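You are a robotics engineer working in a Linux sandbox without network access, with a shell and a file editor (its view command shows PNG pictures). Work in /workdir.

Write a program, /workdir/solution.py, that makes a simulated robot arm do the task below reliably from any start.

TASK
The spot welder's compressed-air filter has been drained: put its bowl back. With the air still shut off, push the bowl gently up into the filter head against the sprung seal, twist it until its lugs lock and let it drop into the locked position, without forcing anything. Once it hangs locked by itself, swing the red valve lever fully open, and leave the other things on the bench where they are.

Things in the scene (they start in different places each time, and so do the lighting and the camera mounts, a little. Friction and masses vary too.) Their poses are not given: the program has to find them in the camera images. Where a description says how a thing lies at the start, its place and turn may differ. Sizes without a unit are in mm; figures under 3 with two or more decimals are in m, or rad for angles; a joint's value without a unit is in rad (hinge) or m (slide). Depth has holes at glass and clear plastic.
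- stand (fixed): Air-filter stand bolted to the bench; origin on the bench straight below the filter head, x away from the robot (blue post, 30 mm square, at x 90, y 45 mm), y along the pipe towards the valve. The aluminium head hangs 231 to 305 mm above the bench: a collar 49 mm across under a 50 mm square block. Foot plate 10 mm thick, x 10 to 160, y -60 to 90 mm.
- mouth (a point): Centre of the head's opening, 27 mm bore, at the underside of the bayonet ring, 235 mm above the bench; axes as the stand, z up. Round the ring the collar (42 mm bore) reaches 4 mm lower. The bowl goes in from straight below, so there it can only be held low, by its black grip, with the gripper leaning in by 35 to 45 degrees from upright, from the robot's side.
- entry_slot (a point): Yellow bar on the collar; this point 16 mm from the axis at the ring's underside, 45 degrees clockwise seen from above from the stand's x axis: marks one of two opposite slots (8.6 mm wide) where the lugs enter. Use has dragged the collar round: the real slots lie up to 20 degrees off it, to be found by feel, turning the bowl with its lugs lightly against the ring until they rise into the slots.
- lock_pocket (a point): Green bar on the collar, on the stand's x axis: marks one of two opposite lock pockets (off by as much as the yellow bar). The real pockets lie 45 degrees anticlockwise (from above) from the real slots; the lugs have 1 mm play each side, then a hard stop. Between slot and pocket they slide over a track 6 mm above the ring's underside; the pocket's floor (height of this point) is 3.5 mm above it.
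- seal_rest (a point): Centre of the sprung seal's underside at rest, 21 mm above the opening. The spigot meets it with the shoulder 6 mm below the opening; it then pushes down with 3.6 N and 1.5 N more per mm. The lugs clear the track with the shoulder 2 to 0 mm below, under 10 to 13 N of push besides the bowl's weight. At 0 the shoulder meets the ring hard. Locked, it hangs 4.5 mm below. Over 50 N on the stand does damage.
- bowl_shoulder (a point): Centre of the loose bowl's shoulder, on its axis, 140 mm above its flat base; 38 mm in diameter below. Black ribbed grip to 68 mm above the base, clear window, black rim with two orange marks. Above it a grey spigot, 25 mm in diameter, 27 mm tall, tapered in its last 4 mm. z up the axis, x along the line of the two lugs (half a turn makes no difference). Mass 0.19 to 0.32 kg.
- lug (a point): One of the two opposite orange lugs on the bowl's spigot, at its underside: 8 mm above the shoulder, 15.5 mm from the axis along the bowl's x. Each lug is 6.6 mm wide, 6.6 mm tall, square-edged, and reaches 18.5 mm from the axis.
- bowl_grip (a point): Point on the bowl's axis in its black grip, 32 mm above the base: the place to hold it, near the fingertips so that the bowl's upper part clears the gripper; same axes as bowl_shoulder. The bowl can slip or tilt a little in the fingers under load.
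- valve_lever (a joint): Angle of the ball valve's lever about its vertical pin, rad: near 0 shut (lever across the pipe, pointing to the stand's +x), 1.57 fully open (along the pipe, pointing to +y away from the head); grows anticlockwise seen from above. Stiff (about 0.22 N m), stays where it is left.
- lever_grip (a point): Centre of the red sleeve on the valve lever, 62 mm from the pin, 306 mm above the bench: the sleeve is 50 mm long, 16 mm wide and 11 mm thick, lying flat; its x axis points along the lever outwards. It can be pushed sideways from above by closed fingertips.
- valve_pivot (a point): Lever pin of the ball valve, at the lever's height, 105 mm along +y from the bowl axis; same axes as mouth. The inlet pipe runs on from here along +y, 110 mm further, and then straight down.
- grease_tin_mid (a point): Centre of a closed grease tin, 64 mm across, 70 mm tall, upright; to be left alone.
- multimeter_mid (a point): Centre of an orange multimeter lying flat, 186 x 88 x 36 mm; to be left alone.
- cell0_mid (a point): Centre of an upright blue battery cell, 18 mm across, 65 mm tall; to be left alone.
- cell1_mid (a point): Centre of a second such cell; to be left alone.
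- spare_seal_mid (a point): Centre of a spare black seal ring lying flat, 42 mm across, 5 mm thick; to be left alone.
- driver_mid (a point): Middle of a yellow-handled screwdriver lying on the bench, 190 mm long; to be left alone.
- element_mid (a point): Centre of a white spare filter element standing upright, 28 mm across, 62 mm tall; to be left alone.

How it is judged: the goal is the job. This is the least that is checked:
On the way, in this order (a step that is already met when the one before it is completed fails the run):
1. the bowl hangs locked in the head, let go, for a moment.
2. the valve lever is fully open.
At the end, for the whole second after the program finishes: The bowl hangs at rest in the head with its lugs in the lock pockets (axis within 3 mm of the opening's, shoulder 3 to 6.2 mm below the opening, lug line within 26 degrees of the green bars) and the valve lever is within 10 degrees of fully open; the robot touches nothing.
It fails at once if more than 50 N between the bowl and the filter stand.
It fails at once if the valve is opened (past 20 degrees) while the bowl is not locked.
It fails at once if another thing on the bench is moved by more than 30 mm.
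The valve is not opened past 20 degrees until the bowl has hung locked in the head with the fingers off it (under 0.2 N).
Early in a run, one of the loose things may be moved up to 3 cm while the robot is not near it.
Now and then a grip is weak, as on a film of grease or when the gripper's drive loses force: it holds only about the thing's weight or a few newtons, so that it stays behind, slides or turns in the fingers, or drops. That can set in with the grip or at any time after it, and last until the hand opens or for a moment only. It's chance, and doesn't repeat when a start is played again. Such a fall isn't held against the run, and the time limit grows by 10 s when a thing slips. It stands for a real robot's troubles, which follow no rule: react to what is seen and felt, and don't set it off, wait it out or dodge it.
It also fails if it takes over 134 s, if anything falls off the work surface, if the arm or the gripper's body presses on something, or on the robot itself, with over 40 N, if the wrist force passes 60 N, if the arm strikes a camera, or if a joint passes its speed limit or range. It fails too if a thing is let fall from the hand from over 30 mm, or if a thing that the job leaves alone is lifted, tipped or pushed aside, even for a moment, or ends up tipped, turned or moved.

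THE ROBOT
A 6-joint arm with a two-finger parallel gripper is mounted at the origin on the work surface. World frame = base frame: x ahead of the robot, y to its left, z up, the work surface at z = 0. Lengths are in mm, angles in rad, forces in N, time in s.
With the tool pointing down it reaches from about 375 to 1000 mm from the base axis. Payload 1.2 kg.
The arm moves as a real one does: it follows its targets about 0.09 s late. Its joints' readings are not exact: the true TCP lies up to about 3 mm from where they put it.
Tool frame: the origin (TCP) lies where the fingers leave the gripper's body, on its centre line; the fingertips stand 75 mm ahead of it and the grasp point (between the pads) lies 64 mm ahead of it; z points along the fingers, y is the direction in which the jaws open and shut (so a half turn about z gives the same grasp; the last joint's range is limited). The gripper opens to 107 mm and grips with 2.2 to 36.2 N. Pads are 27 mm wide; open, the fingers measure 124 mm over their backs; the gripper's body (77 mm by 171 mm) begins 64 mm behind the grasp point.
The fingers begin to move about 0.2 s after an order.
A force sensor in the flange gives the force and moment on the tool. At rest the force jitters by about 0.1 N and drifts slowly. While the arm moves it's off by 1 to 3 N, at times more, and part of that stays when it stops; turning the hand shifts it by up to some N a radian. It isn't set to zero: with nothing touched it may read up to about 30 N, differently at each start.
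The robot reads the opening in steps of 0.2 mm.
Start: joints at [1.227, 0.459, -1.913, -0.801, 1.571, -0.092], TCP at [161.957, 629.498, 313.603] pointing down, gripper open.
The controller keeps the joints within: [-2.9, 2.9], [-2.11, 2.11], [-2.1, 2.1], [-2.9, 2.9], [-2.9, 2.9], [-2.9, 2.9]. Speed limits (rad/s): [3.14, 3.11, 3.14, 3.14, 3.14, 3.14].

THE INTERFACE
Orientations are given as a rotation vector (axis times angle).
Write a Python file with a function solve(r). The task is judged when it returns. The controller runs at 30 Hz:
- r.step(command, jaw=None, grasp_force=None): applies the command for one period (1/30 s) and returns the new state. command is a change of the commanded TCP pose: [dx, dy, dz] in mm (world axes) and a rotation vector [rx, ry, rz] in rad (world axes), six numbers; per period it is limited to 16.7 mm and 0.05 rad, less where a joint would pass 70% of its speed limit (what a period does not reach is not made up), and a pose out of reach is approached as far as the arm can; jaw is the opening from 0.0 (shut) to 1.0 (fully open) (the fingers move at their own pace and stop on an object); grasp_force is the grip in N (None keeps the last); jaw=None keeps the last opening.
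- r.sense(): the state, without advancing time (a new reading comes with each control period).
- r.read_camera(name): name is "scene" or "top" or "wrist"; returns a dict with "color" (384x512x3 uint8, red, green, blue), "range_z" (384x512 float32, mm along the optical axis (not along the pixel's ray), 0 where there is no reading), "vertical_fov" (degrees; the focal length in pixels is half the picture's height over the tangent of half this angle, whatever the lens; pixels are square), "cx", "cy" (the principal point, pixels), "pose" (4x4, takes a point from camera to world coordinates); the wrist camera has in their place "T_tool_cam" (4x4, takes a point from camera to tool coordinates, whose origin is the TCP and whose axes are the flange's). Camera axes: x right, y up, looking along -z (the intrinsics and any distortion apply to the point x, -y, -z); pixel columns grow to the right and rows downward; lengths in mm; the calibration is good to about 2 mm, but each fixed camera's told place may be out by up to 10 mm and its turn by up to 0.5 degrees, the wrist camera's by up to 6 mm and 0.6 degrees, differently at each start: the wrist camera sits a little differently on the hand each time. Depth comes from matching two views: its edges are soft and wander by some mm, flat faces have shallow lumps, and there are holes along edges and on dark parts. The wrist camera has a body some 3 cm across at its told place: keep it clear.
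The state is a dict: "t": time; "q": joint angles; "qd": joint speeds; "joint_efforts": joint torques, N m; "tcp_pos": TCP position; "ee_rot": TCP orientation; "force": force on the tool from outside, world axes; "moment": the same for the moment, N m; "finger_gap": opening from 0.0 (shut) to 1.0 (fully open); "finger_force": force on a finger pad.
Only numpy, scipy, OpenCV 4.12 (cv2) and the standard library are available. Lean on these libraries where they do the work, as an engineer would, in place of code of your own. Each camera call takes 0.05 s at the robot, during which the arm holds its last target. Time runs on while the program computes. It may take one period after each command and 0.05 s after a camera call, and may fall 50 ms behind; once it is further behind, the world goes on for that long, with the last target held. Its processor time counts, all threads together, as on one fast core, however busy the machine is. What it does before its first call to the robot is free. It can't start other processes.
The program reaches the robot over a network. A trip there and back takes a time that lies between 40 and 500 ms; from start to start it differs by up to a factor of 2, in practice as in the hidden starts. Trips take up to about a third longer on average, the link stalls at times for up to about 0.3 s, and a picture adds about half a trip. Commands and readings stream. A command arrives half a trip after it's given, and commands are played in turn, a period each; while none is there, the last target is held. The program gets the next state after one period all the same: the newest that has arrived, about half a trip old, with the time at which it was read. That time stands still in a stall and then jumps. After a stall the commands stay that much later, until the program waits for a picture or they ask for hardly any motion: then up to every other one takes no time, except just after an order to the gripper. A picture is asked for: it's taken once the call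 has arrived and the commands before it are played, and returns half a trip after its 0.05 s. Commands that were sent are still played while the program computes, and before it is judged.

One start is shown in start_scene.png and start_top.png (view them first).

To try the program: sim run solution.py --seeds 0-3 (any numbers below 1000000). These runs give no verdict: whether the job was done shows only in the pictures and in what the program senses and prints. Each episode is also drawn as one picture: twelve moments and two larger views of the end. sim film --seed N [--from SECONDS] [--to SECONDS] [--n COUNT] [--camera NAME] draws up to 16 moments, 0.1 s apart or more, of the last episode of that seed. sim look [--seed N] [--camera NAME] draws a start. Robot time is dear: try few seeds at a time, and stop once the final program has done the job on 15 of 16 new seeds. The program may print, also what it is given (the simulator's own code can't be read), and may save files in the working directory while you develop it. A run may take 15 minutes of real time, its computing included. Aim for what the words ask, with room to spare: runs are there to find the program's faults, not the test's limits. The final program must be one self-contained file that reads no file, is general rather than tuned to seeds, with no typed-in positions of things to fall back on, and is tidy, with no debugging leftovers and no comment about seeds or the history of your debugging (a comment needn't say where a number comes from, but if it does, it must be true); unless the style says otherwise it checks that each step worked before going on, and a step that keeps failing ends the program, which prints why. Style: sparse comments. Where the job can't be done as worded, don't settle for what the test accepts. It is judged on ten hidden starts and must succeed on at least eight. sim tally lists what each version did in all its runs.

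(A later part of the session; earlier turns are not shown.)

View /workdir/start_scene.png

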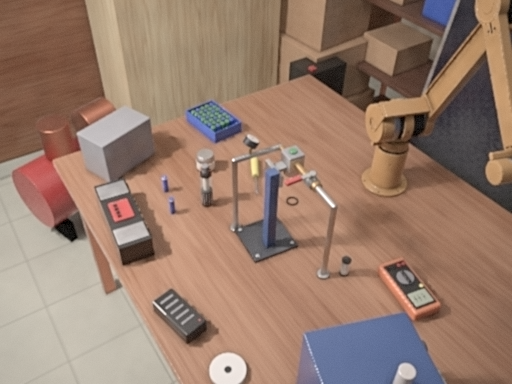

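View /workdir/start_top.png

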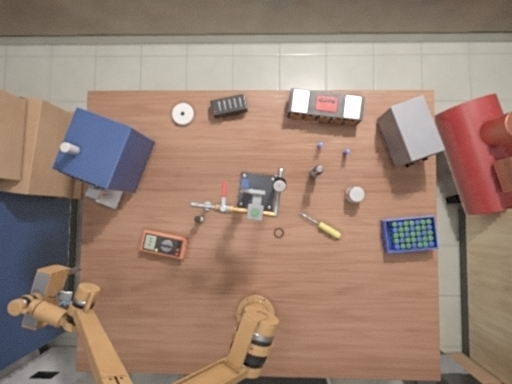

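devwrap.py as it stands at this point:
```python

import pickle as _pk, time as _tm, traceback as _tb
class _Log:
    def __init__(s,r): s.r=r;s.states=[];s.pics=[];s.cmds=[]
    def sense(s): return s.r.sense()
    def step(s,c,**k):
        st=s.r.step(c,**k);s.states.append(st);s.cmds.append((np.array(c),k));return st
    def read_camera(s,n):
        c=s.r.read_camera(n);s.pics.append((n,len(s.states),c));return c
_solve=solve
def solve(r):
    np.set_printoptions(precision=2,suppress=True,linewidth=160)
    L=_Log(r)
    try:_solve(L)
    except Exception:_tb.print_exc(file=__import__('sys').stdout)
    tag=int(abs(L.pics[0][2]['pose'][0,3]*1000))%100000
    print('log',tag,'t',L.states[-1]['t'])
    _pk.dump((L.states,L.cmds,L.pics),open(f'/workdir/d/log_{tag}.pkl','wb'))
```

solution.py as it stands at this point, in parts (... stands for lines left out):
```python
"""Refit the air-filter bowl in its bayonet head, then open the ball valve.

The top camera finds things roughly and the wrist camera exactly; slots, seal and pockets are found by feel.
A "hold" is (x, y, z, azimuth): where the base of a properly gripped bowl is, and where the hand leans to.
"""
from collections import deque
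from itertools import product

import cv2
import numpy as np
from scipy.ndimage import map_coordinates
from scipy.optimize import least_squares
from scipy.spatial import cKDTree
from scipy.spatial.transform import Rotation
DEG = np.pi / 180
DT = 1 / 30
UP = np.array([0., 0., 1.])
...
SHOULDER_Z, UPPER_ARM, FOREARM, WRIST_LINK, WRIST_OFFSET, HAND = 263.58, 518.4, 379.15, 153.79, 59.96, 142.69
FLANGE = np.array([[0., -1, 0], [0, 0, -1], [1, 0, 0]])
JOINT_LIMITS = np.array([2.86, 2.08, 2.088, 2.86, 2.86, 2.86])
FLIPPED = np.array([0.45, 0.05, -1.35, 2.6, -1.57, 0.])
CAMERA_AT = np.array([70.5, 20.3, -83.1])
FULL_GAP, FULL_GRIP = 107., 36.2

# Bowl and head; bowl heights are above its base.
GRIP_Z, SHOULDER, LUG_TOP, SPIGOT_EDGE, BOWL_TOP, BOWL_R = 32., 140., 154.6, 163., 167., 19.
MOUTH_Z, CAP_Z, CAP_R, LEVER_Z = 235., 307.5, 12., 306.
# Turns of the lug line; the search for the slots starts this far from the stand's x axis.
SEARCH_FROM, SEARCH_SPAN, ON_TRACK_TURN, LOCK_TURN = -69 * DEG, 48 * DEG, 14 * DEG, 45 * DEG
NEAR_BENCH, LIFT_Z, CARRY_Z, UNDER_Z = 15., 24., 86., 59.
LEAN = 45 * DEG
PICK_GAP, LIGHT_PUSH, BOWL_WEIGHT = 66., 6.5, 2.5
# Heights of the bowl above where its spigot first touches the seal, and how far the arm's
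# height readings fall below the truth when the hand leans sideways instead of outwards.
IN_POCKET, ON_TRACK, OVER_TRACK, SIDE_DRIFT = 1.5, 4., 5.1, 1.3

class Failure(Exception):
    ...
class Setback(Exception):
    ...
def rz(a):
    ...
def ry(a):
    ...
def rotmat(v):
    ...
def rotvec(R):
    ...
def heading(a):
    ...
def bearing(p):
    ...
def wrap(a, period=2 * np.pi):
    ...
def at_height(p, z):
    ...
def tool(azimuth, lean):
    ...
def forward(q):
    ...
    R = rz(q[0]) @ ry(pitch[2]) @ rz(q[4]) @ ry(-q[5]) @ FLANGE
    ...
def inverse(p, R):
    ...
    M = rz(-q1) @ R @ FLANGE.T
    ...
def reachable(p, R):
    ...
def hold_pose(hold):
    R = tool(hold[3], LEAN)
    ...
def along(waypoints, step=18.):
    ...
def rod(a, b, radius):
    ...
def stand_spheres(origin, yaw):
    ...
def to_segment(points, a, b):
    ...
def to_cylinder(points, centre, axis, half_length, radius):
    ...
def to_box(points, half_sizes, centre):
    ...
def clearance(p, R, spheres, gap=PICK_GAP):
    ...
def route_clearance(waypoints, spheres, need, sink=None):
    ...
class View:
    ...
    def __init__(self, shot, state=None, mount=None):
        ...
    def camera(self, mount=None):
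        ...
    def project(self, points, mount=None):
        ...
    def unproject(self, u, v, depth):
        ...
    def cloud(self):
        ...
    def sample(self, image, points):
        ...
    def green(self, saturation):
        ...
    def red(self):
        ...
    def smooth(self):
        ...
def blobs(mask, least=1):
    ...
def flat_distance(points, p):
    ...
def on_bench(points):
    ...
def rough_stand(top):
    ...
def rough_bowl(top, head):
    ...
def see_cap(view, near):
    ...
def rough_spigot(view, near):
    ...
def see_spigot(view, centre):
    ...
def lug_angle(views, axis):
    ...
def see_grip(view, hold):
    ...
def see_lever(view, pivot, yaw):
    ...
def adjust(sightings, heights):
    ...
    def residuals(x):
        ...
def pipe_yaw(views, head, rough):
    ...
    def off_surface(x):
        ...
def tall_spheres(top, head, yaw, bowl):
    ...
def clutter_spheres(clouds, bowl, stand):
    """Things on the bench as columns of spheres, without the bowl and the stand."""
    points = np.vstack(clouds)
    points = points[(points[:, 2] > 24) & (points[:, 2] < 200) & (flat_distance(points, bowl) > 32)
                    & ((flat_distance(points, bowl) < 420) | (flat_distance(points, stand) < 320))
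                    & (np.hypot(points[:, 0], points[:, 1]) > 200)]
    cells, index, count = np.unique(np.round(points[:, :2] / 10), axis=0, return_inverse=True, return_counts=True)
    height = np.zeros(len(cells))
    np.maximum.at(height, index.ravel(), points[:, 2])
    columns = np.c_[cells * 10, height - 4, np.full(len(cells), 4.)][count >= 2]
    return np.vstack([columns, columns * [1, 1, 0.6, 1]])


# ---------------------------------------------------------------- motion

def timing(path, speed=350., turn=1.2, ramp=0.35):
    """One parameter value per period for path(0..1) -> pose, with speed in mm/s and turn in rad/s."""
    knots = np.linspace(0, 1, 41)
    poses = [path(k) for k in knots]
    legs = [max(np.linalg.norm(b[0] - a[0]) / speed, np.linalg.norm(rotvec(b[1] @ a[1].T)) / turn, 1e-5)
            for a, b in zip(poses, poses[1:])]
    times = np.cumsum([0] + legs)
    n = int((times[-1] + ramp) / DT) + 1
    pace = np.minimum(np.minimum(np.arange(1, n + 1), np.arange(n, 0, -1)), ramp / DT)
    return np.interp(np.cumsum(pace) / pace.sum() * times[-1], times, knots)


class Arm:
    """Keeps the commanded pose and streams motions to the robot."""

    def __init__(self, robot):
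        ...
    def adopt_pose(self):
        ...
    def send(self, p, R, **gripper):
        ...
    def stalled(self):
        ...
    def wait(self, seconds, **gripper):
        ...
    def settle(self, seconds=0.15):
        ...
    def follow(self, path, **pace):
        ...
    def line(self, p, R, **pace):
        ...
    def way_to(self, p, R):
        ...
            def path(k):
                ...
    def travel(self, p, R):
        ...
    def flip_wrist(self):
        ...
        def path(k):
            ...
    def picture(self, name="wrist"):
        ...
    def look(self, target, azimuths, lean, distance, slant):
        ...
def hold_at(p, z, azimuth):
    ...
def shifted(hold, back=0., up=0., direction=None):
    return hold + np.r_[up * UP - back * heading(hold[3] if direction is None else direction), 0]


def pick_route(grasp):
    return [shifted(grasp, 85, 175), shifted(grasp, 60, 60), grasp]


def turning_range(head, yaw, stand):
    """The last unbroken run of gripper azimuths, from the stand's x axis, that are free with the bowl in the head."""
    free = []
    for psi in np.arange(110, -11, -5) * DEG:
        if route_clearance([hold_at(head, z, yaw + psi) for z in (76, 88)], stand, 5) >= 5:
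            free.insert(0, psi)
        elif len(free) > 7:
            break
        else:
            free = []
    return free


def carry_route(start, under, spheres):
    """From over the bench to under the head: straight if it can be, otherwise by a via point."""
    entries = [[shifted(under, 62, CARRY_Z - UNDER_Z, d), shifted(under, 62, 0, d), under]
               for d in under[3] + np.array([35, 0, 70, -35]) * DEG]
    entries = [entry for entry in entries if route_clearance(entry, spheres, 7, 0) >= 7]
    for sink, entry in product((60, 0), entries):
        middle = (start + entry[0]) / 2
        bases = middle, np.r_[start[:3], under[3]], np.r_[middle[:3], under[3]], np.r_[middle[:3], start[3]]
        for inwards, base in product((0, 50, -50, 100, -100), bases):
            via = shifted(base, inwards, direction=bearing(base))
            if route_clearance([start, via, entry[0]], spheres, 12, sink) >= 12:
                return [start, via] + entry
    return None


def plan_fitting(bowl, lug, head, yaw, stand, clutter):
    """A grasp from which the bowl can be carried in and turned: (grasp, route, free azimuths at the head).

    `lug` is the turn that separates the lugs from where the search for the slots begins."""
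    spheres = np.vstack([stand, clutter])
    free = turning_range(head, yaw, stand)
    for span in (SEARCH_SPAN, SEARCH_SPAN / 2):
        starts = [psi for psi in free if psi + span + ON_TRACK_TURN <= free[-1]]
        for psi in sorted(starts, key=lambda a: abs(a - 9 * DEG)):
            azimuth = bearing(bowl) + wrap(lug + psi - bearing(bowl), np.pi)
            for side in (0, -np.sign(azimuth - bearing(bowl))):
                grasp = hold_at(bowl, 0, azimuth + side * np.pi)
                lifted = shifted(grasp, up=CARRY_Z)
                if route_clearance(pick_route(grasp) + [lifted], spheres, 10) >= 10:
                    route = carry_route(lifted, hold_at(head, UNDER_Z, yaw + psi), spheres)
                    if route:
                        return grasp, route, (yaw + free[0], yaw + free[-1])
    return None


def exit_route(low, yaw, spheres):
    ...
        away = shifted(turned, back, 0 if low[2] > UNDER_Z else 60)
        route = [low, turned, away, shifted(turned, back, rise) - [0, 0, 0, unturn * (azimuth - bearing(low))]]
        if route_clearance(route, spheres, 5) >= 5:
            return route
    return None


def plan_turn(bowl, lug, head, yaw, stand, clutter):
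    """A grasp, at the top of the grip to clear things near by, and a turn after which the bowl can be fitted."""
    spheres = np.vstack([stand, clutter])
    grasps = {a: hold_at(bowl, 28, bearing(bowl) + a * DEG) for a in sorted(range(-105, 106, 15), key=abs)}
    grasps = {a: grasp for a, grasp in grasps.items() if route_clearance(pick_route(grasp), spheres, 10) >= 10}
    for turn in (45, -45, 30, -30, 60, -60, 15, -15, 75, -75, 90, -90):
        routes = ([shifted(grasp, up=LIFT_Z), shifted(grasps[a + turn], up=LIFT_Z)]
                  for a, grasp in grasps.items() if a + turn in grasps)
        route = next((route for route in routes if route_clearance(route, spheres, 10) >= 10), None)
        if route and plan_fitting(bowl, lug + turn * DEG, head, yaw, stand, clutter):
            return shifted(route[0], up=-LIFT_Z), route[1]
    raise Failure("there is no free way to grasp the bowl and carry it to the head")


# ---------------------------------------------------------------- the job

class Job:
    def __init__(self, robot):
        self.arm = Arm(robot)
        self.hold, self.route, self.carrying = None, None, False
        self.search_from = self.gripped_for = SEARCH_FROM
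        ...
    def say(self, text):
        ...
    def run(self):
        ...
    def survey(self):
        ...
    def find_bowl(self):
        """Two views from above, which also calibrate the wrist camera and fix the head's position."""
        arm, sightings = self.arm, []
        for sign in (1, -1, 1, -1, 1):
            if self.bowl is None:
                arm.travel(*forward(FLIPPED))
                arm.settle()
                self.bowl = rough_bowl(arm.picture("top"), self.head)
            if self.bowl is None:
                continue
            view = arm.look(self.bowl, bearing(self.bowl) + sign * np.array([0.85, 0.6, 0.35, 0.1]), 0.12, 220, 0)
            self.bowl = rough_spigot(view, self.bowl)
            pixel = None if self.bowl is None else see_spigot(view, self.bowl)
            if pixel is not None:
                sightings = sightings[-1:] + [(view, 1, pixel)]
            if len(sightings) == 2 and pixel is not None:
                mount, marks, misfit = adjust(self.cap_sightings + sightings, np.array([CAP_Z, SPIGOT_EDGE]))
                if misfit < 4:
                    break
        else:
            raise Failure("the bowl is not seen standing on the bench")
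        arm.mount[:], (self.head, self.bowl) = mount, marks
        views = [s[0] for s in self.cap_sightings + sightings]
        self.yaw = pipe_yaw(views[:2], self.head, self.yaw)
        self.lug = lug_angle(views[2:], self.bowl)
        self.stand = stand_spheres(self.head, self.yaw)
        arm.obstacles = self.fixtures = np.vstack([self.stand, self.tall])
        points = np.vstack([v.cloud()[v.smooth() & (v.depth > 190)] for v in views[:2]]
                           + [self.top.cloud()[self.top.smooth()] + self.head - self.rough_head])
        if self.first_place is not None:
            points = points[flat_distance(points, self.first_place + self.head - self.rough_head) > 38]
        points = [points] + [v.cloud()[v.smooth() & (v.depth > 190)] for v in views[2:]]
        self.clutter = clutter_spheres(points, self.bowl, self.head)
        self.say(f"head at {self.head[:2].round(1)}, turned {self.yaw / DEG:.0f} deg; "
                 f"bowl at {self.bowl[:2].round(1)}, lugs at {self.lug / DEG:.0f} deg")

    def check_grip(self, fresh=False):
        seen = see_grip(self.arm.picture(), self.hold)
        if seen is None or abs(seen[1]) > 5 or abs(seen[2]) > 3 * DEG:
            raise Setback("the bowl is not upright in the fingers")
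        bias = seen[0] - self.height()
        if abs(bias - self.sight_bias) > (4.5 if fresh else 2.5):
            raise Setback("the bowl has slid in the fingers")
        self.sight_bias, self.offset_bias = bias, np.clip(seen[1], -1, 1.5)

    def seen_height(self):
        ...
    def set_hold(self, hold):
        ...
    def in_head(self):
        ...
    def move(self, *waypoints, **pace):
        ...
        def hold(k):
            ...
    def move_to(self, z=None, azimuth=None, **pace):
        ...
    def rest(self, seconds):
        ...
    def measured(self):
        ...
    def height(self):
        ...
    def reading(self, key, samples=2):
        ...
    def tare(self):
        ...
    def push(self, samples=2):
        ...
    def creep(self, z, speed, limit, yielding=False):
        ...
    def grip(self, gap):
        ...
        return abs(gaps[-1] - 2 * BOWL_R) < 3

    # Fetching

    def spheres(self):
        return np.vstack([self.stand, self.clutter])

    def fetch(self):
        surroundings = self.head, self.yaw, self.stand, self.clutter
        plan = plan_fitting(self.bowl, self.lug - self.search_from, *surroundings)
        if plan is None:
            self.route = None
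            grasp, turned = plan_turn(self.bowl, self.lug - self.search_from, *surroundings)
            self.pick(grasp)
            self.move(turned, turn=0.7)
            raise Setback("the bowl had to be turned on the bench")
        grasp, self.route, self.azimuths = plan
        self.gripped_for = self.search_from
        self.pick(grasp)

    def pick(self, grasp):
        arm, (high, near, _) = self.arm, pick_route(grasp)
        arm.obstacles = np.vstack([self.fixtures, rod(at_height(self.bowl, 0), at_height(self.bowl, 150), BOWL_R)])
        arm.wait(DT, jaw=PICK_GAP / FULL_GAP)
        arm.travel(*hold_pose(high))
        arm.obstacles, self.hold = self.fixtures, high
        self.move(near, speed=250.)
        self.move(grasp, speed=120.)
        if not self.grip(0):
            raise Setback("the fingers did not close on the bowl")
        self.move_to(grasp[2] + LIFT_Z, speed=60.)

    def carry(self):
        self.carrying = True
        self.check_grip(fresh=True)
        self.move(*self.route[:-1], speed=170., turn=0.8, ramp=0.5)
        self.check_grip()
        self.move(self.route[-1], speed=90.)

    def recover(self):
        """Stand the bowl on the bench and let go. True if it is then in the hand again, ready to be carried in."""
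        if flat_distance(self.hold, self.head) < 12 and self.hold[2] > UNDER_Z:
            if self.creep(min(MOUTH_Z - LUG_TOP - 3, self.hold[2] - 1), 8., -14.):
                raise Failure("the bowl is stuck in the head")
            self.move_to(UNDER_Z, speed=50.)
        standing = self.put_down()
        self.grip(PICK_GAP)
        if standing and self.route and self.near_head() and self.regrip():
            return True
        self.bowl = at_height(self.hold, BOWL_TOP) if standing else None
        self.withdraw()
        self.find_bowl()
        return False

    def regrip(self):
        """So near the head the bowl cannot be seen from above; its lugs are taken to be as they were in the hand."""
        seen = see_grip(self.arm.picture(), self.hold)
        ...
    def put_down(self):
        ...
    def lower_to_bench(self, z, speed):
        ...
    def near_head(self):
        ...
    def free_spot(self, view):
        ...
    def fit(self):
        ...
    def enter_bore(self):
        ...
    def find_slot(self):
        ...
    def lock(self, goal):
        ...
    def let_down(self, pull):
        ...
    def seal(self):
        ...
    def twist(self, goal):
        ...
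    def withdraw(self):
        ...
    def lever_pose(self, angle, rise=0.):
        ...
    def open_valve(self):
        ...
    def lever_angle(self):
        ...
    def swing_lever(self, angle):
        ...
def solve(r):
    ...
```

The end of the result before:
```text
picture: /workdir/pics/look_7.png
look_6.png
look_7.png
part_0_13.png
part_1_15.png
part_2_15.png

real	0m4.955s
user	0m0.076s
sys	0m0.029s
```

```bash
cd /workdir && python3 pl.py 25027 48 77; for s in $(seq 201 229); do sim look --seed $s --camera top; done > looks.txt; python3 - <<'E'
import cv2,numpy as np
fs=['pics/look_7.png']+[l.split()[-1] for l in open('looks.txt')]
ims=[cv2.imread(f) for f in fs];print(ims[0].shape)
h,w=ims[0].shape[:2]
c=[cv2.resize(i[int(h*.25):int(h*.68),int(w*.36):int(w*.85)],(300,198)) for i in ims]
cv2.imwrite('m2.png',np.vstack([np.hstack(c[i:i+6]) for i in range(0,30,6)]))
E
```

View /workdir/m.png

View /workdir/m2.png

```text
(384, 512, 3)
```

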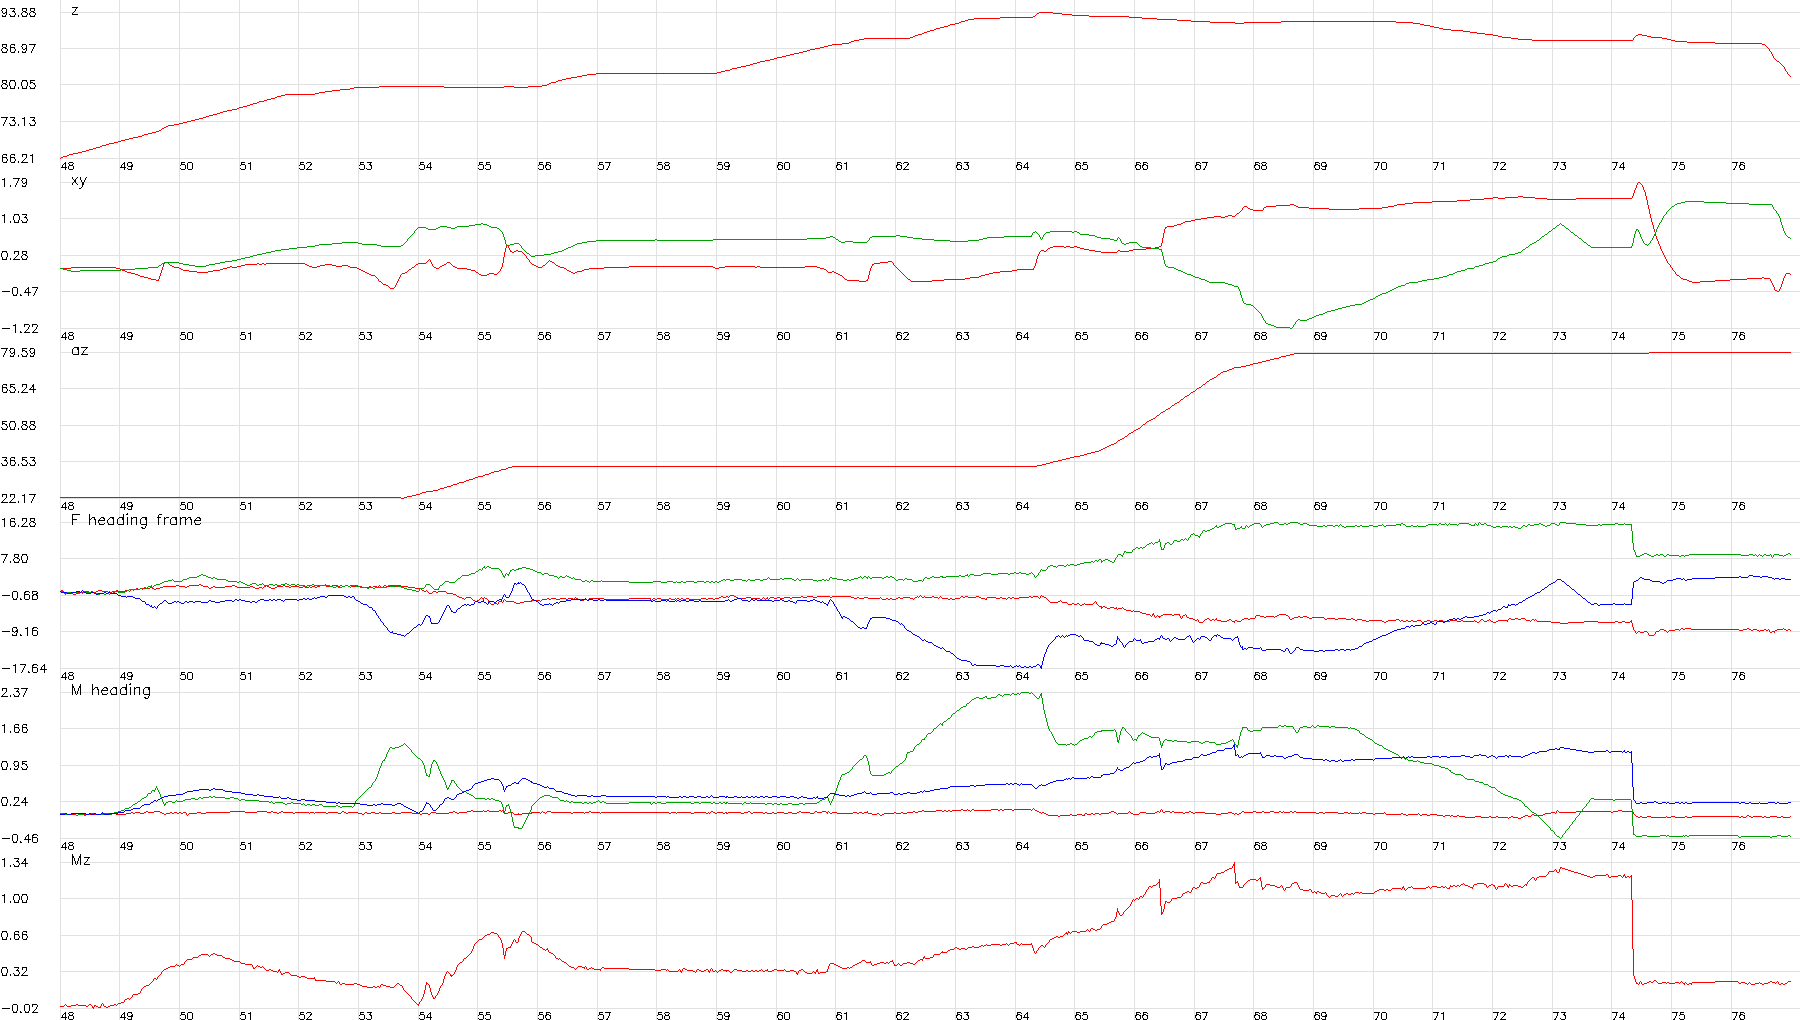

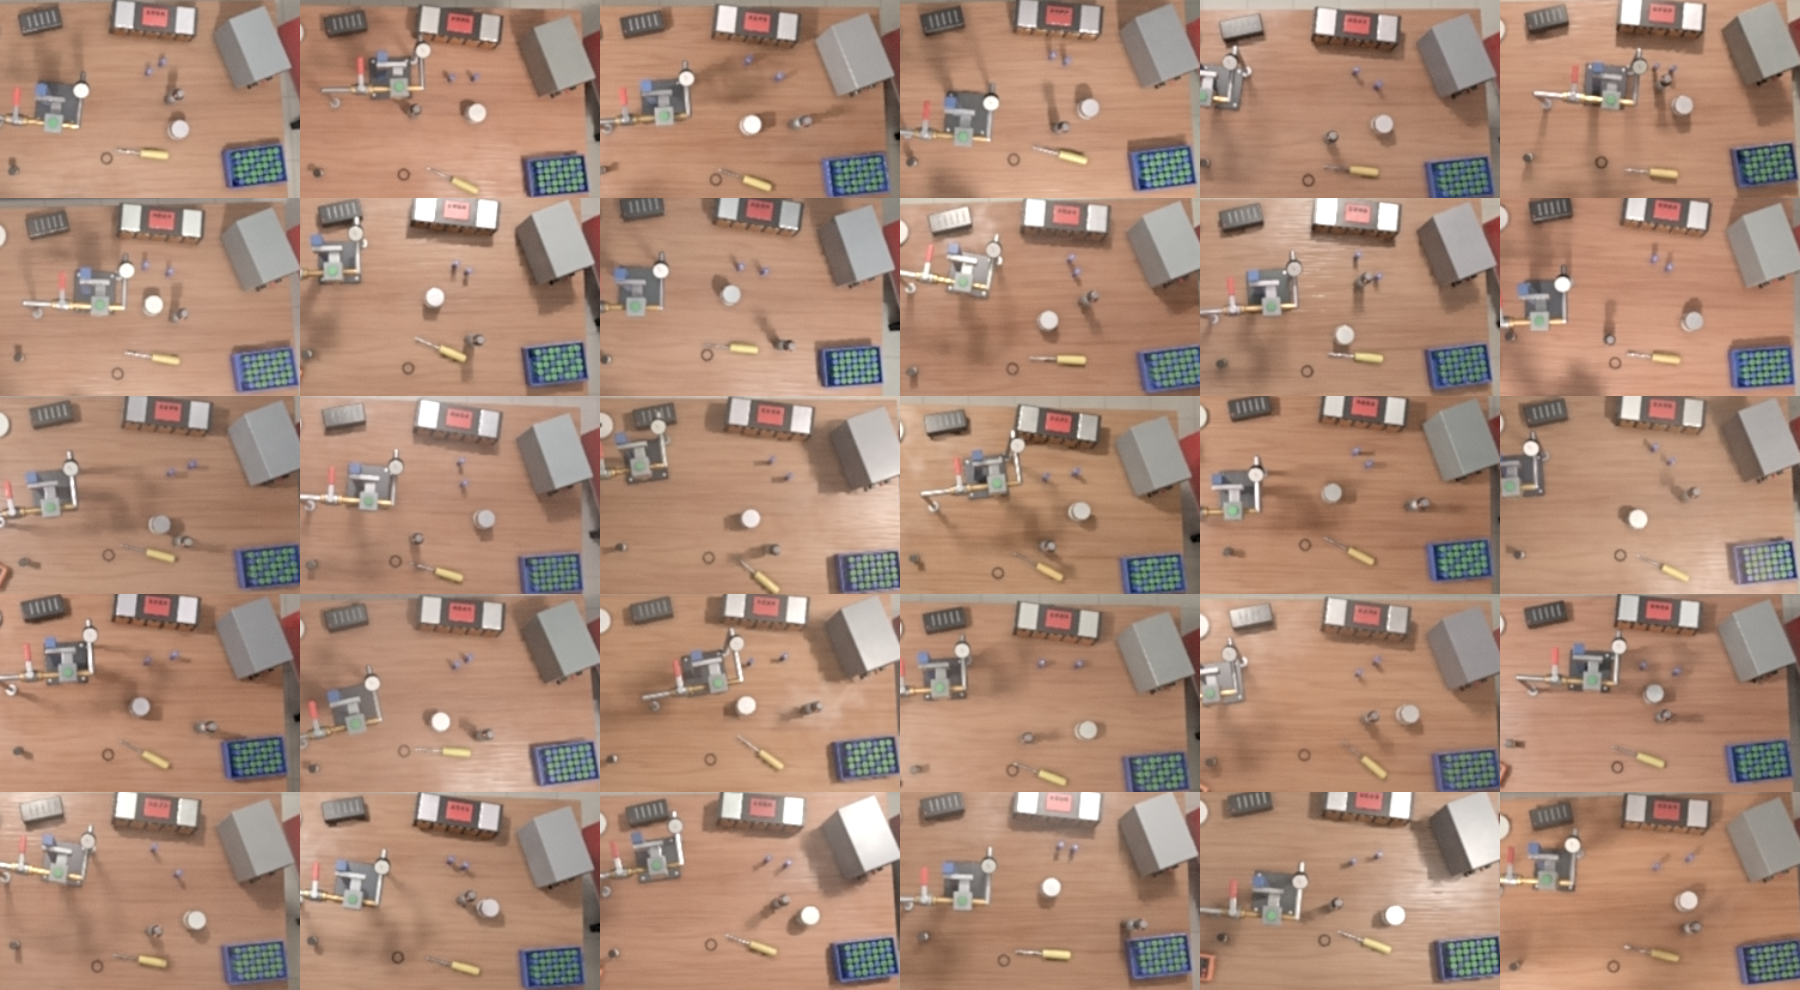

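```bash
cd /workdir && python3 - <<'E'
s=open('solution.py').read()
def rep(a,b):
    global s
    assert s.count(a)==1,a
    s=s.replace(a,b)

rep('''    return np.vstack([columns, columns * [1, 1, 0.6, 1]])
''','''    return np.vstack([columns, columns * [1, 1, 0.6, 1]])


def bench_and_things(view):
    """Points of bare bench, and of whatever is raised or, like the flat spare seal, black."""
    points, sure = view.cloud(), view.smooth() & (view.depth > 190)
    thing = (points[..., 2] > 7) | (view.val < 60) & (view.sat < 70)
    return points[sure & ~thing], points[sure & thing]


def bare_spots(views, bowl):
    """The bowl's place and, nearest first, places to which it has a straight way over bare bench."""
    bench, things = (np.vstack(parts)[::3, :2] for parts in zip(*map(bench_and_things, views)))
    things = things[(flat_distance(things, bowl) > 30) & (flat_distance(things, bowl) < 200)]
    seen = cKDTree(bench[flat_distance(bench, bowl) < 200], balanced_tree=False)
    footprint = BOWL_R * np.array([heading(a)[:2] for a in np.arange(8) * 45 * DEG])
    spots = [bowl[:2] - distance * heading(bearing(bowl) + side * DEG)[:2]
             for distance, side in product((60, 100, 150), sorted(range(-150, 181, 30), key=abs))]
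    return [bowl[:2]] + [spot for spot in spots if seen.query(spot + footprint)[0].max() < 5
                         and (to_segment(things, bowl[:2], spot) < BOWL_R + 9).sum() < 4]
''')

rep('''def plan_fitting(bowl, lug, head, yaw, stand, clutter):
    """A grasp from which the bowl can be carried in and turned: (grasp, route, free azimuths at the head).

    `lug` is the turn that separates the lugs from where the search for the slots begins."""
    spheres = np.vstack([stand, clutter])
    free = turning_range(head, yaw, stand)
    for span''','''def plan_fitting(bowl, lug, head, yaw, free, spheres):
    """A grasp and a route by which the bowl can be carried in and then turned within the free azimuths.

    `lug` is the turn that separates the lugs from where the search for the slots begins."""
    for span''')
rep("abs(a - 9 * DEG)","abs(a - BEST_START)")
rep("return grasp, route, (yaw + free[0], yaw + free[-1])","return grasp, route")
rep("NEAR_BENCH, LIFT_Z,","BEST_START = 9 * DEG\nNEAR_BENCH, LIFT_Z,")
a=s.index('def plan_turn');b=s.index('# ---------------------------------------------------------------- the job')
s=s[:a]+'''def plan_shift(bowl, lug, spots, head, yaw, free, spheres):
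    """For a hemmed-in or badly turned bowl: a higher grasp, where to stand the bowl, and the fitting from there."""
    def clear(*route):
        return route_clearance(route, spheres, 10) >= 10

    for height in (28, 68):
        grasps = [hold_at(bowl, height, bearing(bowl) + a * DEG) for a in sorted(range(-105, 106, 15), key=abs)]
        grasps = [grasp for grasp in grasps if clear(grasp) and clear(*pick_route(grasp))]
        for spot, side in product(spots, (20, -5, 45, -30, 70, -55)):
            low = hold_at(spot, 0, bearing(spot) + side * DEG)
            if not (grasps and clear(low) and clear(*pick_route(low))):
                continue
            turn = wrap(low[3] - lug - max(BEST_START, free[0]), np.pi)
            ends = ((grasp, hold_at(spot, height, grasp[3] + turn)) for grasp in grasps)
            for grasp, placed in ends:
                lifted = shifted(grasp, up=LIFT_Z), shifted(placed, up=LIFT_Z)
                if clear(placed, shifted(low, up=height)) and clear(*lifted):
                    plan = plan_fitting(spot, lug + turn, head, yaw, free, spheres)
                    if plan and clear(placed, shifted(plan[0], up=height), plan[0]):
                        return grasp, placed, plan
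                    break
    raise Failure("there is no free way to grasp the bowl and carry it to the head")


'''+s[b:]

a=s.index('    def fetch(self):');b=s.index('    def carry(self):')
s=s[:a]+'''    def fetch(self):
        free = turning_range(self.head, self.yaw, self.stand)
        if not free:
            raise Failure("there is no room for the hand under the head")
        self.route, self.azimuths = None, (self.yaw + free[0], self.yaw + free[-1])
        lug, surroundings = self.lug - self.search_from, (self.head, self.yaw, free, self.spheres())
        plan = plan_fitting(self.bowl, lug, *surroundings)
        if plan:
            self.approach(plan[0])
        else:
            grasp, placed, plan = plan_shift(self.bowl, lug, bare_spots(self.overhead, self.bowl), *surroundings)
            self.shift_bowl(grasp, placed)
            self.move(shifted(plan[0], up=placed[2]), plan[0], speed=120., turn=0.8)
        self.route, self.gripped_for = plan[1], self.search_from
        self.lift()

    def approach(self, grasp):
        arm, (high, near, _) = self.arm, pick_route(grasp)
        arm.obstacles = np.vstack([self.fixtures, rod(at_height(self.bowl, 0), at_height(self.bowl, 150), BOWL_R)])
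        arm.wait(DT, jaw=PICK_GAP / FULL_GAP)
        arm.travel(*hold_pose(high))
        arm.obstacles, self.hold = self.fixtures, high
        self.move(near, speed=250.)
        self.move(grasp, speed=120.)

    def lift(self):
        if not self.grip(0):
            raise Setback("the fingers did not close on the bowl")
        self.move_to(self.hold[2] + LIFT_Z, speed=60.)

    def shift_bowl(self, grasp, placed):
        self.say(f"moving the bowl by {flat_distance(placed, grasp):.0f} mm and "
                 f"{(placed[3] - grasp[3]) / DEG:.0f} deg to get a free grasp")
        self.approach(grasp)
        self.lift()
        self.carrying = True
        self.check_grip(fresh=True, raised=grasp[2])
        self.move(shifted(placed, up=LIFT_Z), speed=110., turn=0.8)
        self.check_grip(raised=grasp[2])
        self.carrying = False
        self.move_to(placed[2] + 4, speed=70.)
        self.lower_to_bench(placed[2] - 2, 4.)
        self.grip(PICK_GAP)

'''+s[b:]
rep('''    def check_grip(self, fresh=False):
        seen = see_grip(self.arm.picture(), self.hold)
''','''    def check_grip(self, fresh=False, raised=0.):
        """`raised` is how far above its proper place the bowl was gripped."""
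        seen = see_grip(self.arm.picture(), shifted(self.hold, up=-raised))
''')
rep("bias = seen[0] - self.height()","bias = seen[0] + raised - self.height()")
rep('''        self.lug = lug_angle(views[2:], self.bowl)
''','''        self.overhead, self.lug = views[2:], lug_angle(views[2:], self.bowl)
''')
open('solution.py','w').write(s)
E
cat > t_plan.py <<'E'
from solution import *
import solution,pickle,time,sys
np.set_printoptions(precision=2,suppress=True,linewidth=160)
class Replay:
    def __init__(s,tag): s.S,s.C,s.P=pickle.load(open(f'd/log_{tag}.pkl','rb'));s.i=0;s.k=0
    def sense(s): return s.S[0]
    def step(s,c,**k): s.i=min(s.i+1,len(s.S));return s.S[s.i-1]
    def read_camera(s,n): p=s.P[s.k];s.k+=1;s.i=p[1];return p[2]
for tag in sys.argv[1:]:
    j=Job(Replay(tag));j.survey()
    t=time.time();free=turning_range(j.head,j.yaw,j.stand);su=(j.head,j.yaw,free,j.spheres());lug=j.lug-SEARCH_FROM
    print('direct',plan_fitting(j.bowl,lug,*su) is not None,time.time()-t)
    sp=bare_spots(j.overhead,j.bowl);print(len(sp),time.time()-t)
    im=np.hstack([v.rgb[...,::-1].copy() for v in j.overhead])
    for k,v in enumerate(j.overhead):
        for p in sp:u=v.project(at_height(p,0));cv2.circle(im,(int(u[0])+512*k,int(u[1])),int(19*v.focal/u[2]),(0,255,0))
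    cv2.imwrite(f'sp_{tag}.png',im)
    g,p,pl=plan_shift(j.bowl,lug,sp,*su);print(g,p,pl[0],pl[1][-1][3]-j.yaw,time.time()-t)
cv2.imwrite('m.png',np.vstack([cv2.imread(f'sp_{t}.png') for t in sys.argv[1:]]))
E
python3 t_plan.py 5429 11964 25027
```

View /workdir/m.png

```text
  13.4 s  head at [527.8  53.3], turned 2 deg; bowl at [ 518.  -286.5], lugs at -43 deg
direct False 0.5663597583770752
23 0.6731986999511719
[ 517.98 -286.53   68.     -0.51] [ 466.58 -317.48   68.     -0.93] [ 466.58 -317.48    0.      0.12] 0.08726646259971647 1.45039963722229
  13.3 s  head at [503.  -36.9], turned 8 deg; bowl at [ 513.1 -338.9], lugs at -67 deg
direct False 0.44187259674072266
27 0.5022883415222168
[ 513.1  -338.9    68.     -0.58] [ 463.03 -305.83   68.     -1.01] [ 463.03 -305.83    0.     -0.22] 0.17453292519943292 0.8320484161376953
  13.6 s  head at [522.3  48.6], turned -8 deg; bowl at [ 489.5 -303.3], lugs at -69 deg
direct False 0.36217617988586426
20 0.41996002197265625
[ 489.51 -303.28   28.     -1.08] [ 438.51 -271.68   28.     -1.01] [ 438.51 -271.68    0.      0.34] 0.2617993877991494 0.7227320671081543
```

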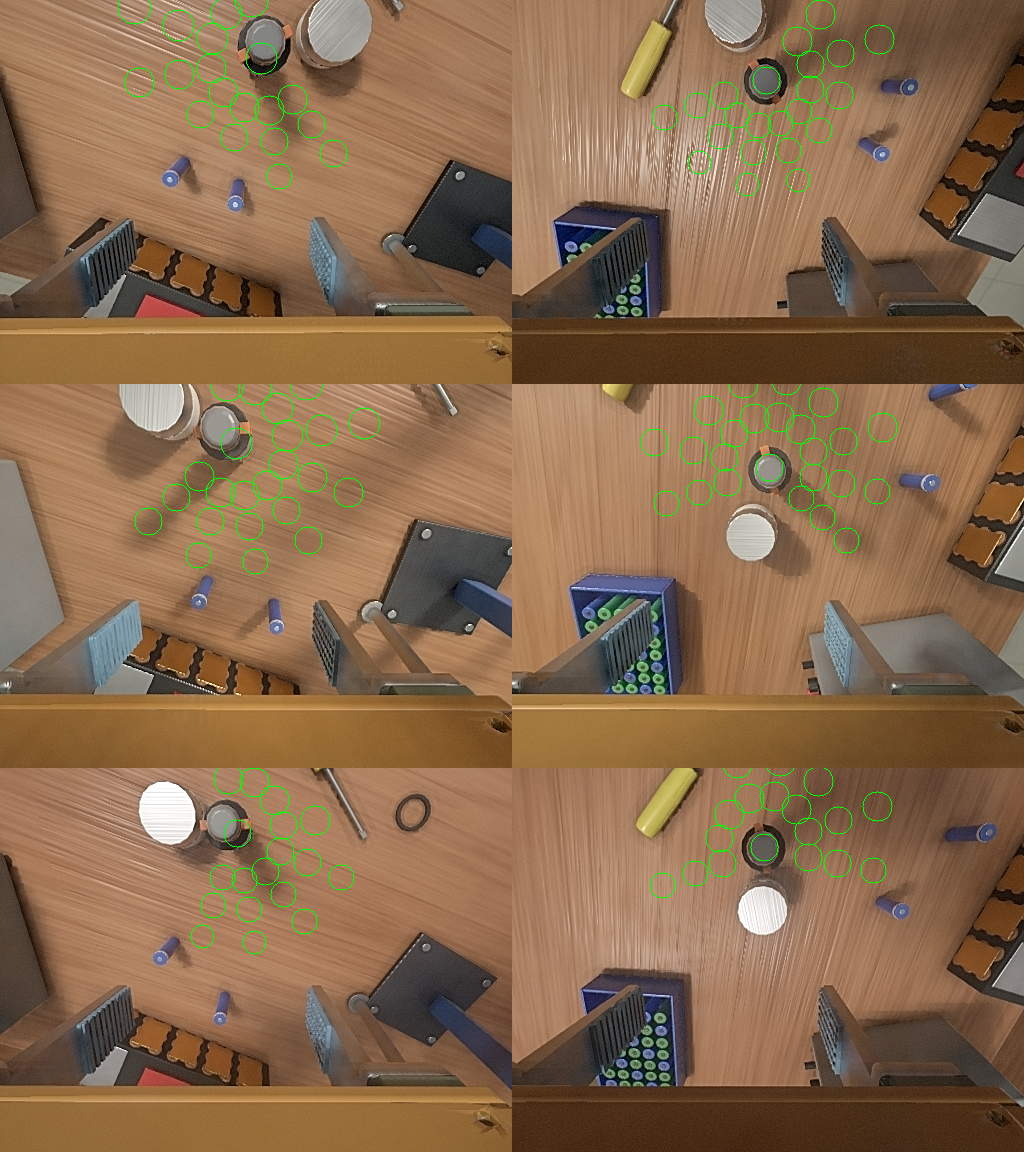

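```bash
cd /workdir && cat > synth2.py <<'E'
from solution import *
import time,collections,sys
rng=np.random.default_rng(int(sys.argv[1]));np.set_printoptions(precision=0,suppress=True);cnt=collections.Counter();T=[]
class FA(Arm):
    def __init__(s):s.p,s.R=forward(FLIPPED)
    def follow(s,path,**k):s.p,s.R=path(1.)
    def picture(s):return inverse(s.p,s.R)
def disc(t,r,z):return np.array([[t[0]+x,t[1]+y,z] for x in range(-r,r+1,3) for y in range(-r,r+1,3) if x*x+y*y<r*r],float)
def box(c,a,hx,hy,z):return np.array([[x,y,z] for x in range(-hx,hx,4) for y in range(-hy,hy,4)],float)@rz(a).T+at_height(c,0)
for it in range(100):
    r=rng.uniform(450,650);be=rng.uniform(-9,19)*DEG;yaw=rng.uniform(-13,12)*DEG;h=r*heading(be)+CAP_Z*UP;st=stand_spheres(h,yaw)
    loc=lambda p:((p-h)@rz(yaw))[:2]
    ds=lambda p:to_box(loc(p)[None],(85,150),(75,70))[0]
    while 1:
        t=np.array([rng.uniform(460,550),rng.uniform(-390,-210),0])
        if ds(t)>45:break
    c=[np.array([rng.uniform(610,700),rng.uniform(-330,-200),0]) for _ in(0,1)]
    d=np.array([rng.uniform(330,380),rng.uniform(-300,-220),0]);da=rng.uniform(-.1,.8)
    pts=np.vstack([disc(t,32,70),disc(c[0],9,65),disc(c[1],9,65),box(d,-da,14,48,28),box(np.array([320,-560.]),.1,60,90,70),box(np.array([700,-540.]),.5,100,80,130),box(np.array([800,-260.]),0,45,125,90)])
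    while 1:
        b=np.array([rng.uniform(385,650),rng.uniform(-500,-100),163])
        if ds(b)>45 and flat_distance(pts,b).min()>32:break
    lug=rng.uniform(-95,-5)*DEG
    cl=clutter_spheres([pts],b,h);stage='look';d=f'r{r:.0f} be{be/DEG:.0f} yaw{yaw/DEG:.0f} bowl{b[:2]} loc{loc(b)} lug{lug/DEG:.0f} tin{(t-b)[:2]}'
    try:
        A=FA();A.obstacles=st
        for side,lean in((-.55,.55),(.75,.7)):A.look(h,[bearing(h)+side],lean,225,lean+.22)
        for sg in(1,-1):A.look(b,bearing(b)+sg*np.array([.85,.6,.35,.1]),.12,220,0)
        sph=np.vstack([st,cl]);free=turning_range(h,yaw,st);su=(h,yaw,free,sph)
        stage='plan';t0=time.process_time();p=plan_fitting(b,lug-SEARCH_FROM,*su);g=p and p[0]
        if p is None:
            th=np.vstack([pts,box(h+rz(yaw)@[85,15,0],yaw,75,75,10),disc(h+rz(yaw)@[148,-68,0],15,9)])[:,:2]
            sp=[b[:2]-D*heading(bearing(b)+s*DEG)[:2] for D,s in product((60,100,150),sorted(range(-150,181,30),key=abs))]
            sp=[b[:2]]+[s for s in sp if to_segment(th,b[:2],s).min()>28 and (flat_distance(s,b)<110 or (s-b[:2])@heading(bearing(b))[:2]>-60)]
            stage='shift';g,pl,p=plan_shift(b,lug-SEARCH_FROM,sp,*su);cnt['shift',g[2],round(flat_distance(g,pl))]+=1
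            cnt['noexit']+=not(exit_route(shifted(g,up=24),yaw,sph) and exit_route(shifted(pl,up=24),yaw,sph))
        T.append(time.process_time()-t0);stage='pick';A.obstacles=np.vstack([st,rod(at_height(b,0),at_height(b,150),19)]);A.travel(*hold_pose(pick_route(g)[0]))
        ps=p[1][-1][3];az=yaw+free[-1];cnt['narrow']+=az-ps<62*DEG
        for dz in(48,62,90):
            stage='exit';e=exit_route(hold_at(h,83,min(ps+dz*DEG,az)),yaw,sph);assert e
        cnt['ok']+=1
    except (Failure,AssertionError) as e:print(stage,e,d,round(time.process_time()-t0,1))
print(dict(cnt),np.sort(T)[-5:]*10)
E
for i in 1 2 3 4; do OMP_NUM_THREADS=1 python3 synth2.py $i > sy$i.txt 2>&1 & done; wait; cat sy?.txt
```

```text
{'narrow': np.int64(10), 'ok': 100, ('shift', np.float64(28.0), 60): 27, 'noexit': 1, ('shift', np.float64(28.0), 0): 14, ('shift', np.float64(68.0), 60): 3, ('shift', np.float64(28.0), 100): 2, ('shift', np.float64(28.0), 150): 1} [28. 31. 45. 46. 54.]
{('shift', np.float64(28.0), 0): 13, 'noexit': 0, 'narrow': np.int64(10), 'ok': 100, ('shift', np.float64(68.0), 60): 7, ('shift', np.float64(28.0), 60): 17} [32. 34. 34. 41. 68.]
shift there is no free way to grasp the bowl and carry it to the head r611 be18 yaw-11 bowl[ 495. -312.] loc[  10. -506.] lug-70 tin[-29.  59.] 4.9
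shift there is no free way to grasp the bowl and carry it to the head r513 be12 yaw-12 bowl[ 450. -465.] loc[  66. -572.] lug-49 tin[12. 88.] 9.8
{('shift', np.float64(28.0), 0): 23, 'noexit': 0, 'narrow': np.int64(12), 'ok': 98, ('shift', np.float64(28.0), 60): 14, ('shift', np.float64(68.0), 150): 1, ('shift', np.float64(28.0), 100): 1, ('shift', np.float64(68.0), 100): 1, ('shift', np.float64(68.0), 60): 1} [39. 39. 41. 42. 46.]
pick no free way to the next pose r604 be-1 yaw-13 bowl[ 623. -155.] loc[  50. -133.] lug-95 tin[-126. -137.] 0.2
{('shift', np.float64(28.0), 0): 13, 'noexit': 0, 'narrow': np.int64(14), 'ok': 99, ('shift', np.float64(28.0), 60): 14, ('shift', np.float64(28.0), 100): 3, ('shift', np.float64(68.0), 60): 3} [30. 31. 35. 36. 38.]
```

```bash
cd /workdir && sed -e 's/^    try:$/    if not any(k in d for k in sys.argv[2:]):continue\n    import pickle;pickle.dump((b,lug,h,yaw,st,cl,pts),open(f"case_{r:.0f}.pkl","wb"))\n    try:/' synth2.py > s3.py && python3 s3.py 3 'r611 be18 yaw-11' 'r513 be12 yaw-12'; cat > s4.py <<'E'
from solution import *
import solution,pickle
np.set_printoptions(precision=1,suppress=True)
for n in (611,513):
    b,lug,h,yaw,st,cl,pts=pickle.load(open(f'case_{n}.pkl','rb'));sph=np.vstack([st,cl]);free=turning_range(h,yaw,st);print(n,free[0]/DEG,free[-1]/DEG)
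    for D,s in((0,0),(60,90),(60,60),(100,90),(100,60),(100,30),(150,60)):
      spot=b[:2]-D*heading(bearing(b)+s*DEG)[:2]
      o=[]
      for side in(20,-5,45,-30,70,-55):
        low=hold_at(spot,0,bearing(spot)+side*DEG)
        o.append((round(route_clearance(pick_route(low),sph,10)),carry_route(shifted(low,up=CARRY_Z),hold_at(h,UNDER_Z,yaw+max(free[0],10*DEG)),sph) is not None))
      print(spot,o)
    print([round(route_clearance(pick_route(hold_at(b,68,bearing(b)+a*DEG)),sph,10)) for a in range(-105,106,15)])
E
python3 s4.py
```

```text
shift there is no free way to grasp the bowl and carry it to the head r611 be18 yaw-11 bowl[ 495. -312.] loc[  10. -506.] lug-70 tin[-29.  59.] 5.1
shift there is no free way to grasp the bowl and carry it to the head r513 be12 yaw-12 bowl[ 450. -465.] loc[  66. -572.] lug-49 tin[12. 88.] 10.4
{} []
611 75.0 110.0
[ 495.4 -312.2] [(4, True), (5, True), (6, True), (5, True), (10, True), (5, True)]
[ 463.4 -362.9] [(10, True), (9, True), (22, True), (6, True), (19, True), (9, True)]
[ 442.3 -340.1] [(14, True), (-99, True), (14, True), (5, True), (23, True), (6, True)]
[ 442.1 -396.8] [(15, True), (9, True), (9, True), (8, True), (5, True), (6, True)]
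[ 406.9 -358.8] [(43, True), (-99, True), (17, True), (9, True), (9, True), (9, True)]
[ 395.5 -308.3] [(-99, True), (-99, True), (32, True), (-99, True), (41, True), (5, True)]
[ 362.7 -382.1] [(-99, True), (-99, True), (10, True), (17, True), (9, True), (7, True)]
[-99, -99, 17, 25, 31, 32, 26, 19, 14, 12, 12, 12, 13, -99, -99]
513 -10.0 110.0
[ 450.1 -465.5] [(5, False), (5, False), (9, False), (4, False), (8, False), (5, False)]
[ 406.9 -507.2] [(5, False), (4, False), (5, False), (1, False), (4, False), (0, False)]
[ 391.9 -480. ] [(5, False), (3, False), (5, False), (4, False), (5, False), (9, False)]
[ 378.2 -535. ] [(4, False), (5, False), (5, False), (4, False), (5, False), (8, False)]
[ 353.1 -489.7] [(4, False), (6, False), (4, False), (-2, False), (5, False), (9, False)]
[ 353.9 -438. ] [(5, False), (-99, False), (8, False), (8, False), (4, False), (9, False)]
[ 304.5 -501.8] [(1, False), (1, False), (5, False), (-4, False), (-4, False), (-4, False)]
[-99, -99, 37, 44, 39, 37, 30, 23, 19, 18, 18, 24, -99, -99, -99]
```

```bash
cd /workdir && cat > s5.py <<'E'
from solution import *
for r,be,yaw in((611,18,-11),(611,14,-11),(560,18,-12),(650,18,-5),(650,10,-12),(513,12,-12),(480,18,-12),(450,-5,10),(640,-5,12)):
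    h=r*heading(be*DEG)+CAP_Z*UP;st=stand_spheres(h,yaw*DEG);f=turning_range(h,yaw*DEG,st)
    print(r,be,yaw,round(f[0]/DEG),round(f[-1]/DEG),[round(route_clearance([hold_at(h,z,(yaw+p)*DEG) for z in(76,88)],st,-50)) for p in range(-10,111,5)])
E
python3 s5.py
```

```text
611 18 -11 75 110 [3, 6, 12, 13, 13, 14, 13, 13, 13, 13, 13, 14, 13, 13, 2, -2, 2, 6, 13, 13, 13, 13, 13, 14, 13]
611 14 -11 -10 110 [5, 11, 13, 13, 13, 14, 13, 13, 13, 13, 13, 14, 13, 12, 5, 10, 11, 14, 13, 13, 13, 13, 13, 14, 13]
560 18 -12 75 110 [3, 5, 11, 13, 13, 14, 13, 13, 13, 13, 13, 14, 13, 13, 2, 0, 4, 8, 13, 13, 13, 13, 13, 14, 13]
650 18 -5 -10 110 [7, 13, 13, 13, 13, 14, 13, 13, 13, 13, 13, 14, 13, 11, 7, 12, 13, 14, 13, 13, 13, 13, 13, 14, 13]
650 10 -12 -10 110 [9, 13, 13, 13, 13, 14, 13, 13, 13, 13, 13, 14, 13, 12, 10, 13, 13, 14, 13, 13, 13, 13, 13, 14, 13]
513 12 -12 -10 110 [6, 12, 13, 13, 13, 14, 13, 13, 13, 13, 13, 14, 13, 13, 13, 13, 13, 14, 13, 13, 13, 13, 13, 14, 13]
480 18 -12 55 110 [3, 5, 10, 13, -99, -99, -99, -99, -99, -99, -99, -99, -99, 12, 5, 10, 12, 14, 13, 13, 13, 13, 13, 14, 13]
450 -5 10 20 110 [-99, -99, -99, -99, -99, -99, 13, 13, 13, 13, 13, 14, 13, 13, 13, 13, 13, 14, 13, 13, 13, 13, 13, 14, 13]
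640 -5 12 -10 70 [13, 13, 13, 13, 13, 14, 13, 13, 13, 13, 13, 14, 13, 13, 13, 13, 13, -99, -99, -99, -99, -99, -99, -99, -99]
```

```bash
cd /workdir && python3 - <<'E'
s=open('solution.py').read()
a=s.index('def turning_range');b=s.index('def carry_route')
s=s[:a]+'''def turning_range(head, yaw, stand):
    """The longest unbroken run of gripper azimuths, from the stand's x axis, that are free under the head."""
    def is_free(psi):
        return route_clearance([hold_at(head, z, yaw + psi) for z in (76, 88)], stand, 5) >= 5

    runs = [list(run) for free, run in groupby(np.arange(-10, 111, 5) * DEG, is_free) if free]
    if not runs:
        raise Failure("there is no room for the hand under the head")
    return max(runs, key=len)


'''+s[b:]
s=s.replace('''        if not free:
            raise Failure("there is no room for the hand under the head")
        self.route''','        self.route').replace("from itertools import product","from itertools import groupby, product")
open('solution.py','w').write(s)
E
python3 s5.py | cut -c1-24; cat solution.py devwrap.py > dev.py; sim run dev.py --seeds 101,103,201,205,225 2>&1
```

```text
611 18 -11 -5 55 [3, 6, 
611 14 -11 -10 110 [5, 1
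560 18 -12 -5 55 [3, 5, 
650 18 -5 -10 110 [7, 13
650 10 -12 -10 110 [9, 1
513 12 -12 -10 110 [6, 1
480 18 -12 55 110 [3, 5,
450 -5 10 20 110 [-99, -
640 -5 12 -10 70 [13, 13
seed 101: ran (100.98 s, 1.55 s of it while the program computed)
  peaks (forces smoothed over 0.04 s; joint_speed as a share of its limit): {'wrist_N': 16.94, 'joint_speed': 0.54}
  printed:
      13.3 s  head at [527.8  53.2], turned 2 deg; bowl at [ 517.9 -286.6], lugs at -43 deg
      13.3 s  moving the bowl by 60 mm and -24 deg to get a free grasp
      19.8 s  the bowl has slid in the fingers: taking a new grip
      33.3 s  head at [528.   53.5], turned 2 deg; bowl at [ 483.6 -314.2], lugs at -19 deg
      33.3 s  moving the bowl by 60 mm and -78 deg to get a free grasp
      71.2 s  the lugs are in the slots
      84.6 s  the bowl hangs locked
      99.1 s  valve lever at 92 deg
      99.1 s  done: the bowl is locked and the valve is open
    log 5429 t 99.375
seed 103: ran (77.89 s, 0.45 s of it while the program computed)
  peaks (forces smoothed over 0.04 s; joint_speed as a share of its limit): {'wrist_N': 16.39, 'joint_speed': 0.51}
  printed:
      13.3 s  head at [502.7 -36.9], turned 8 deg; bowl at [ 513.1 -338.8], lugs at -67 deg
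      13.3 s  moving the bowl by 60 mm and -24 deg to get a free grasp
      49.0 s  the lugs are in the slots
      62.2 s  the bowl hangs locked
      76.0 s  valve lever at 92 deg
      76.0 s  done: the bowl is locked and the valve is open
    log 11964 t 76.3417
seed 201: ran (70.19 s, 0.36 s of it while the program computed)
  peaks (forces smoothed over 0.04 s; joint_speed as a share of its limit): {'wrist_N': 19.76, 'joint_speed': 0.51}
  printed:
      13.2 s  head at [597.7 -63.8], turned 2 deg; bowl at [ 543.2 -144.1], lugs at -33 deg
      39.2 s  the lugs are in the slots
      54.2 s  the bowl hangs locked
      68.3 s  valve lever at 92 deg
      68.3 s  done: the bowl is locked and the valve is open
    log 12199 t 68.5417
seed 205: ran (78.45 s, 0.48 s of it while the program computed)
  peaks (forces smoothed over 0.04 s; joint_speed as a share of its limit): {'wrist_N': 17.51, 'joint_speed': 0.51}
  printed:
      13.8 s  head at [543.8 -89.7], turned -7 deg; bowl at [ 613.  -256.6], lugs at 84 deg
      13.8 s  moving the bowl by 60 mm and 20 deg to get a free grasp
      48.8 s  the lugs are in the slots
      63.1 s  the bowl hangs locked
      76.5 s  valve lever at 91 deg
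      76.5 s  done: the bowl is locked and the valve is open
    log 21417 t 76.775
seed 225: stopped at 134.01 s: out of time (134.01 s, 0.52 s of it while the program computed)
  peaks (forces smoothed over 0.04 s; joint_speed as a share of its limit): {'wrist_N': 25.3, 'joint_speed': 0.51}
  printed:
      13.5 s  head at [528.6  56.3], turned -7 deg; bowl at [ 559.8 -326.8], lugs at -52 deg
      44.7 s  the lugs are in the slots
      54.5 s  the bowl did not stay in the head: taking a new grip
      91.9 s  no slot was felt: taking a new grip
     128.6 s  the lugs are in the slots
seed 101 drawn, picture: /workdir/pics/film_64_101.png
seed 103 drawn, picture: /workdir/pics/film_64_103.png
seed 201 drawn, picture: /workdir/pics/film_64_201.png
seed 205 drawn, picture: /workdir/pics/film_64_205.png
seed 225 drawn, picture: /workdir/pics/film_64_225.png
5 run
```

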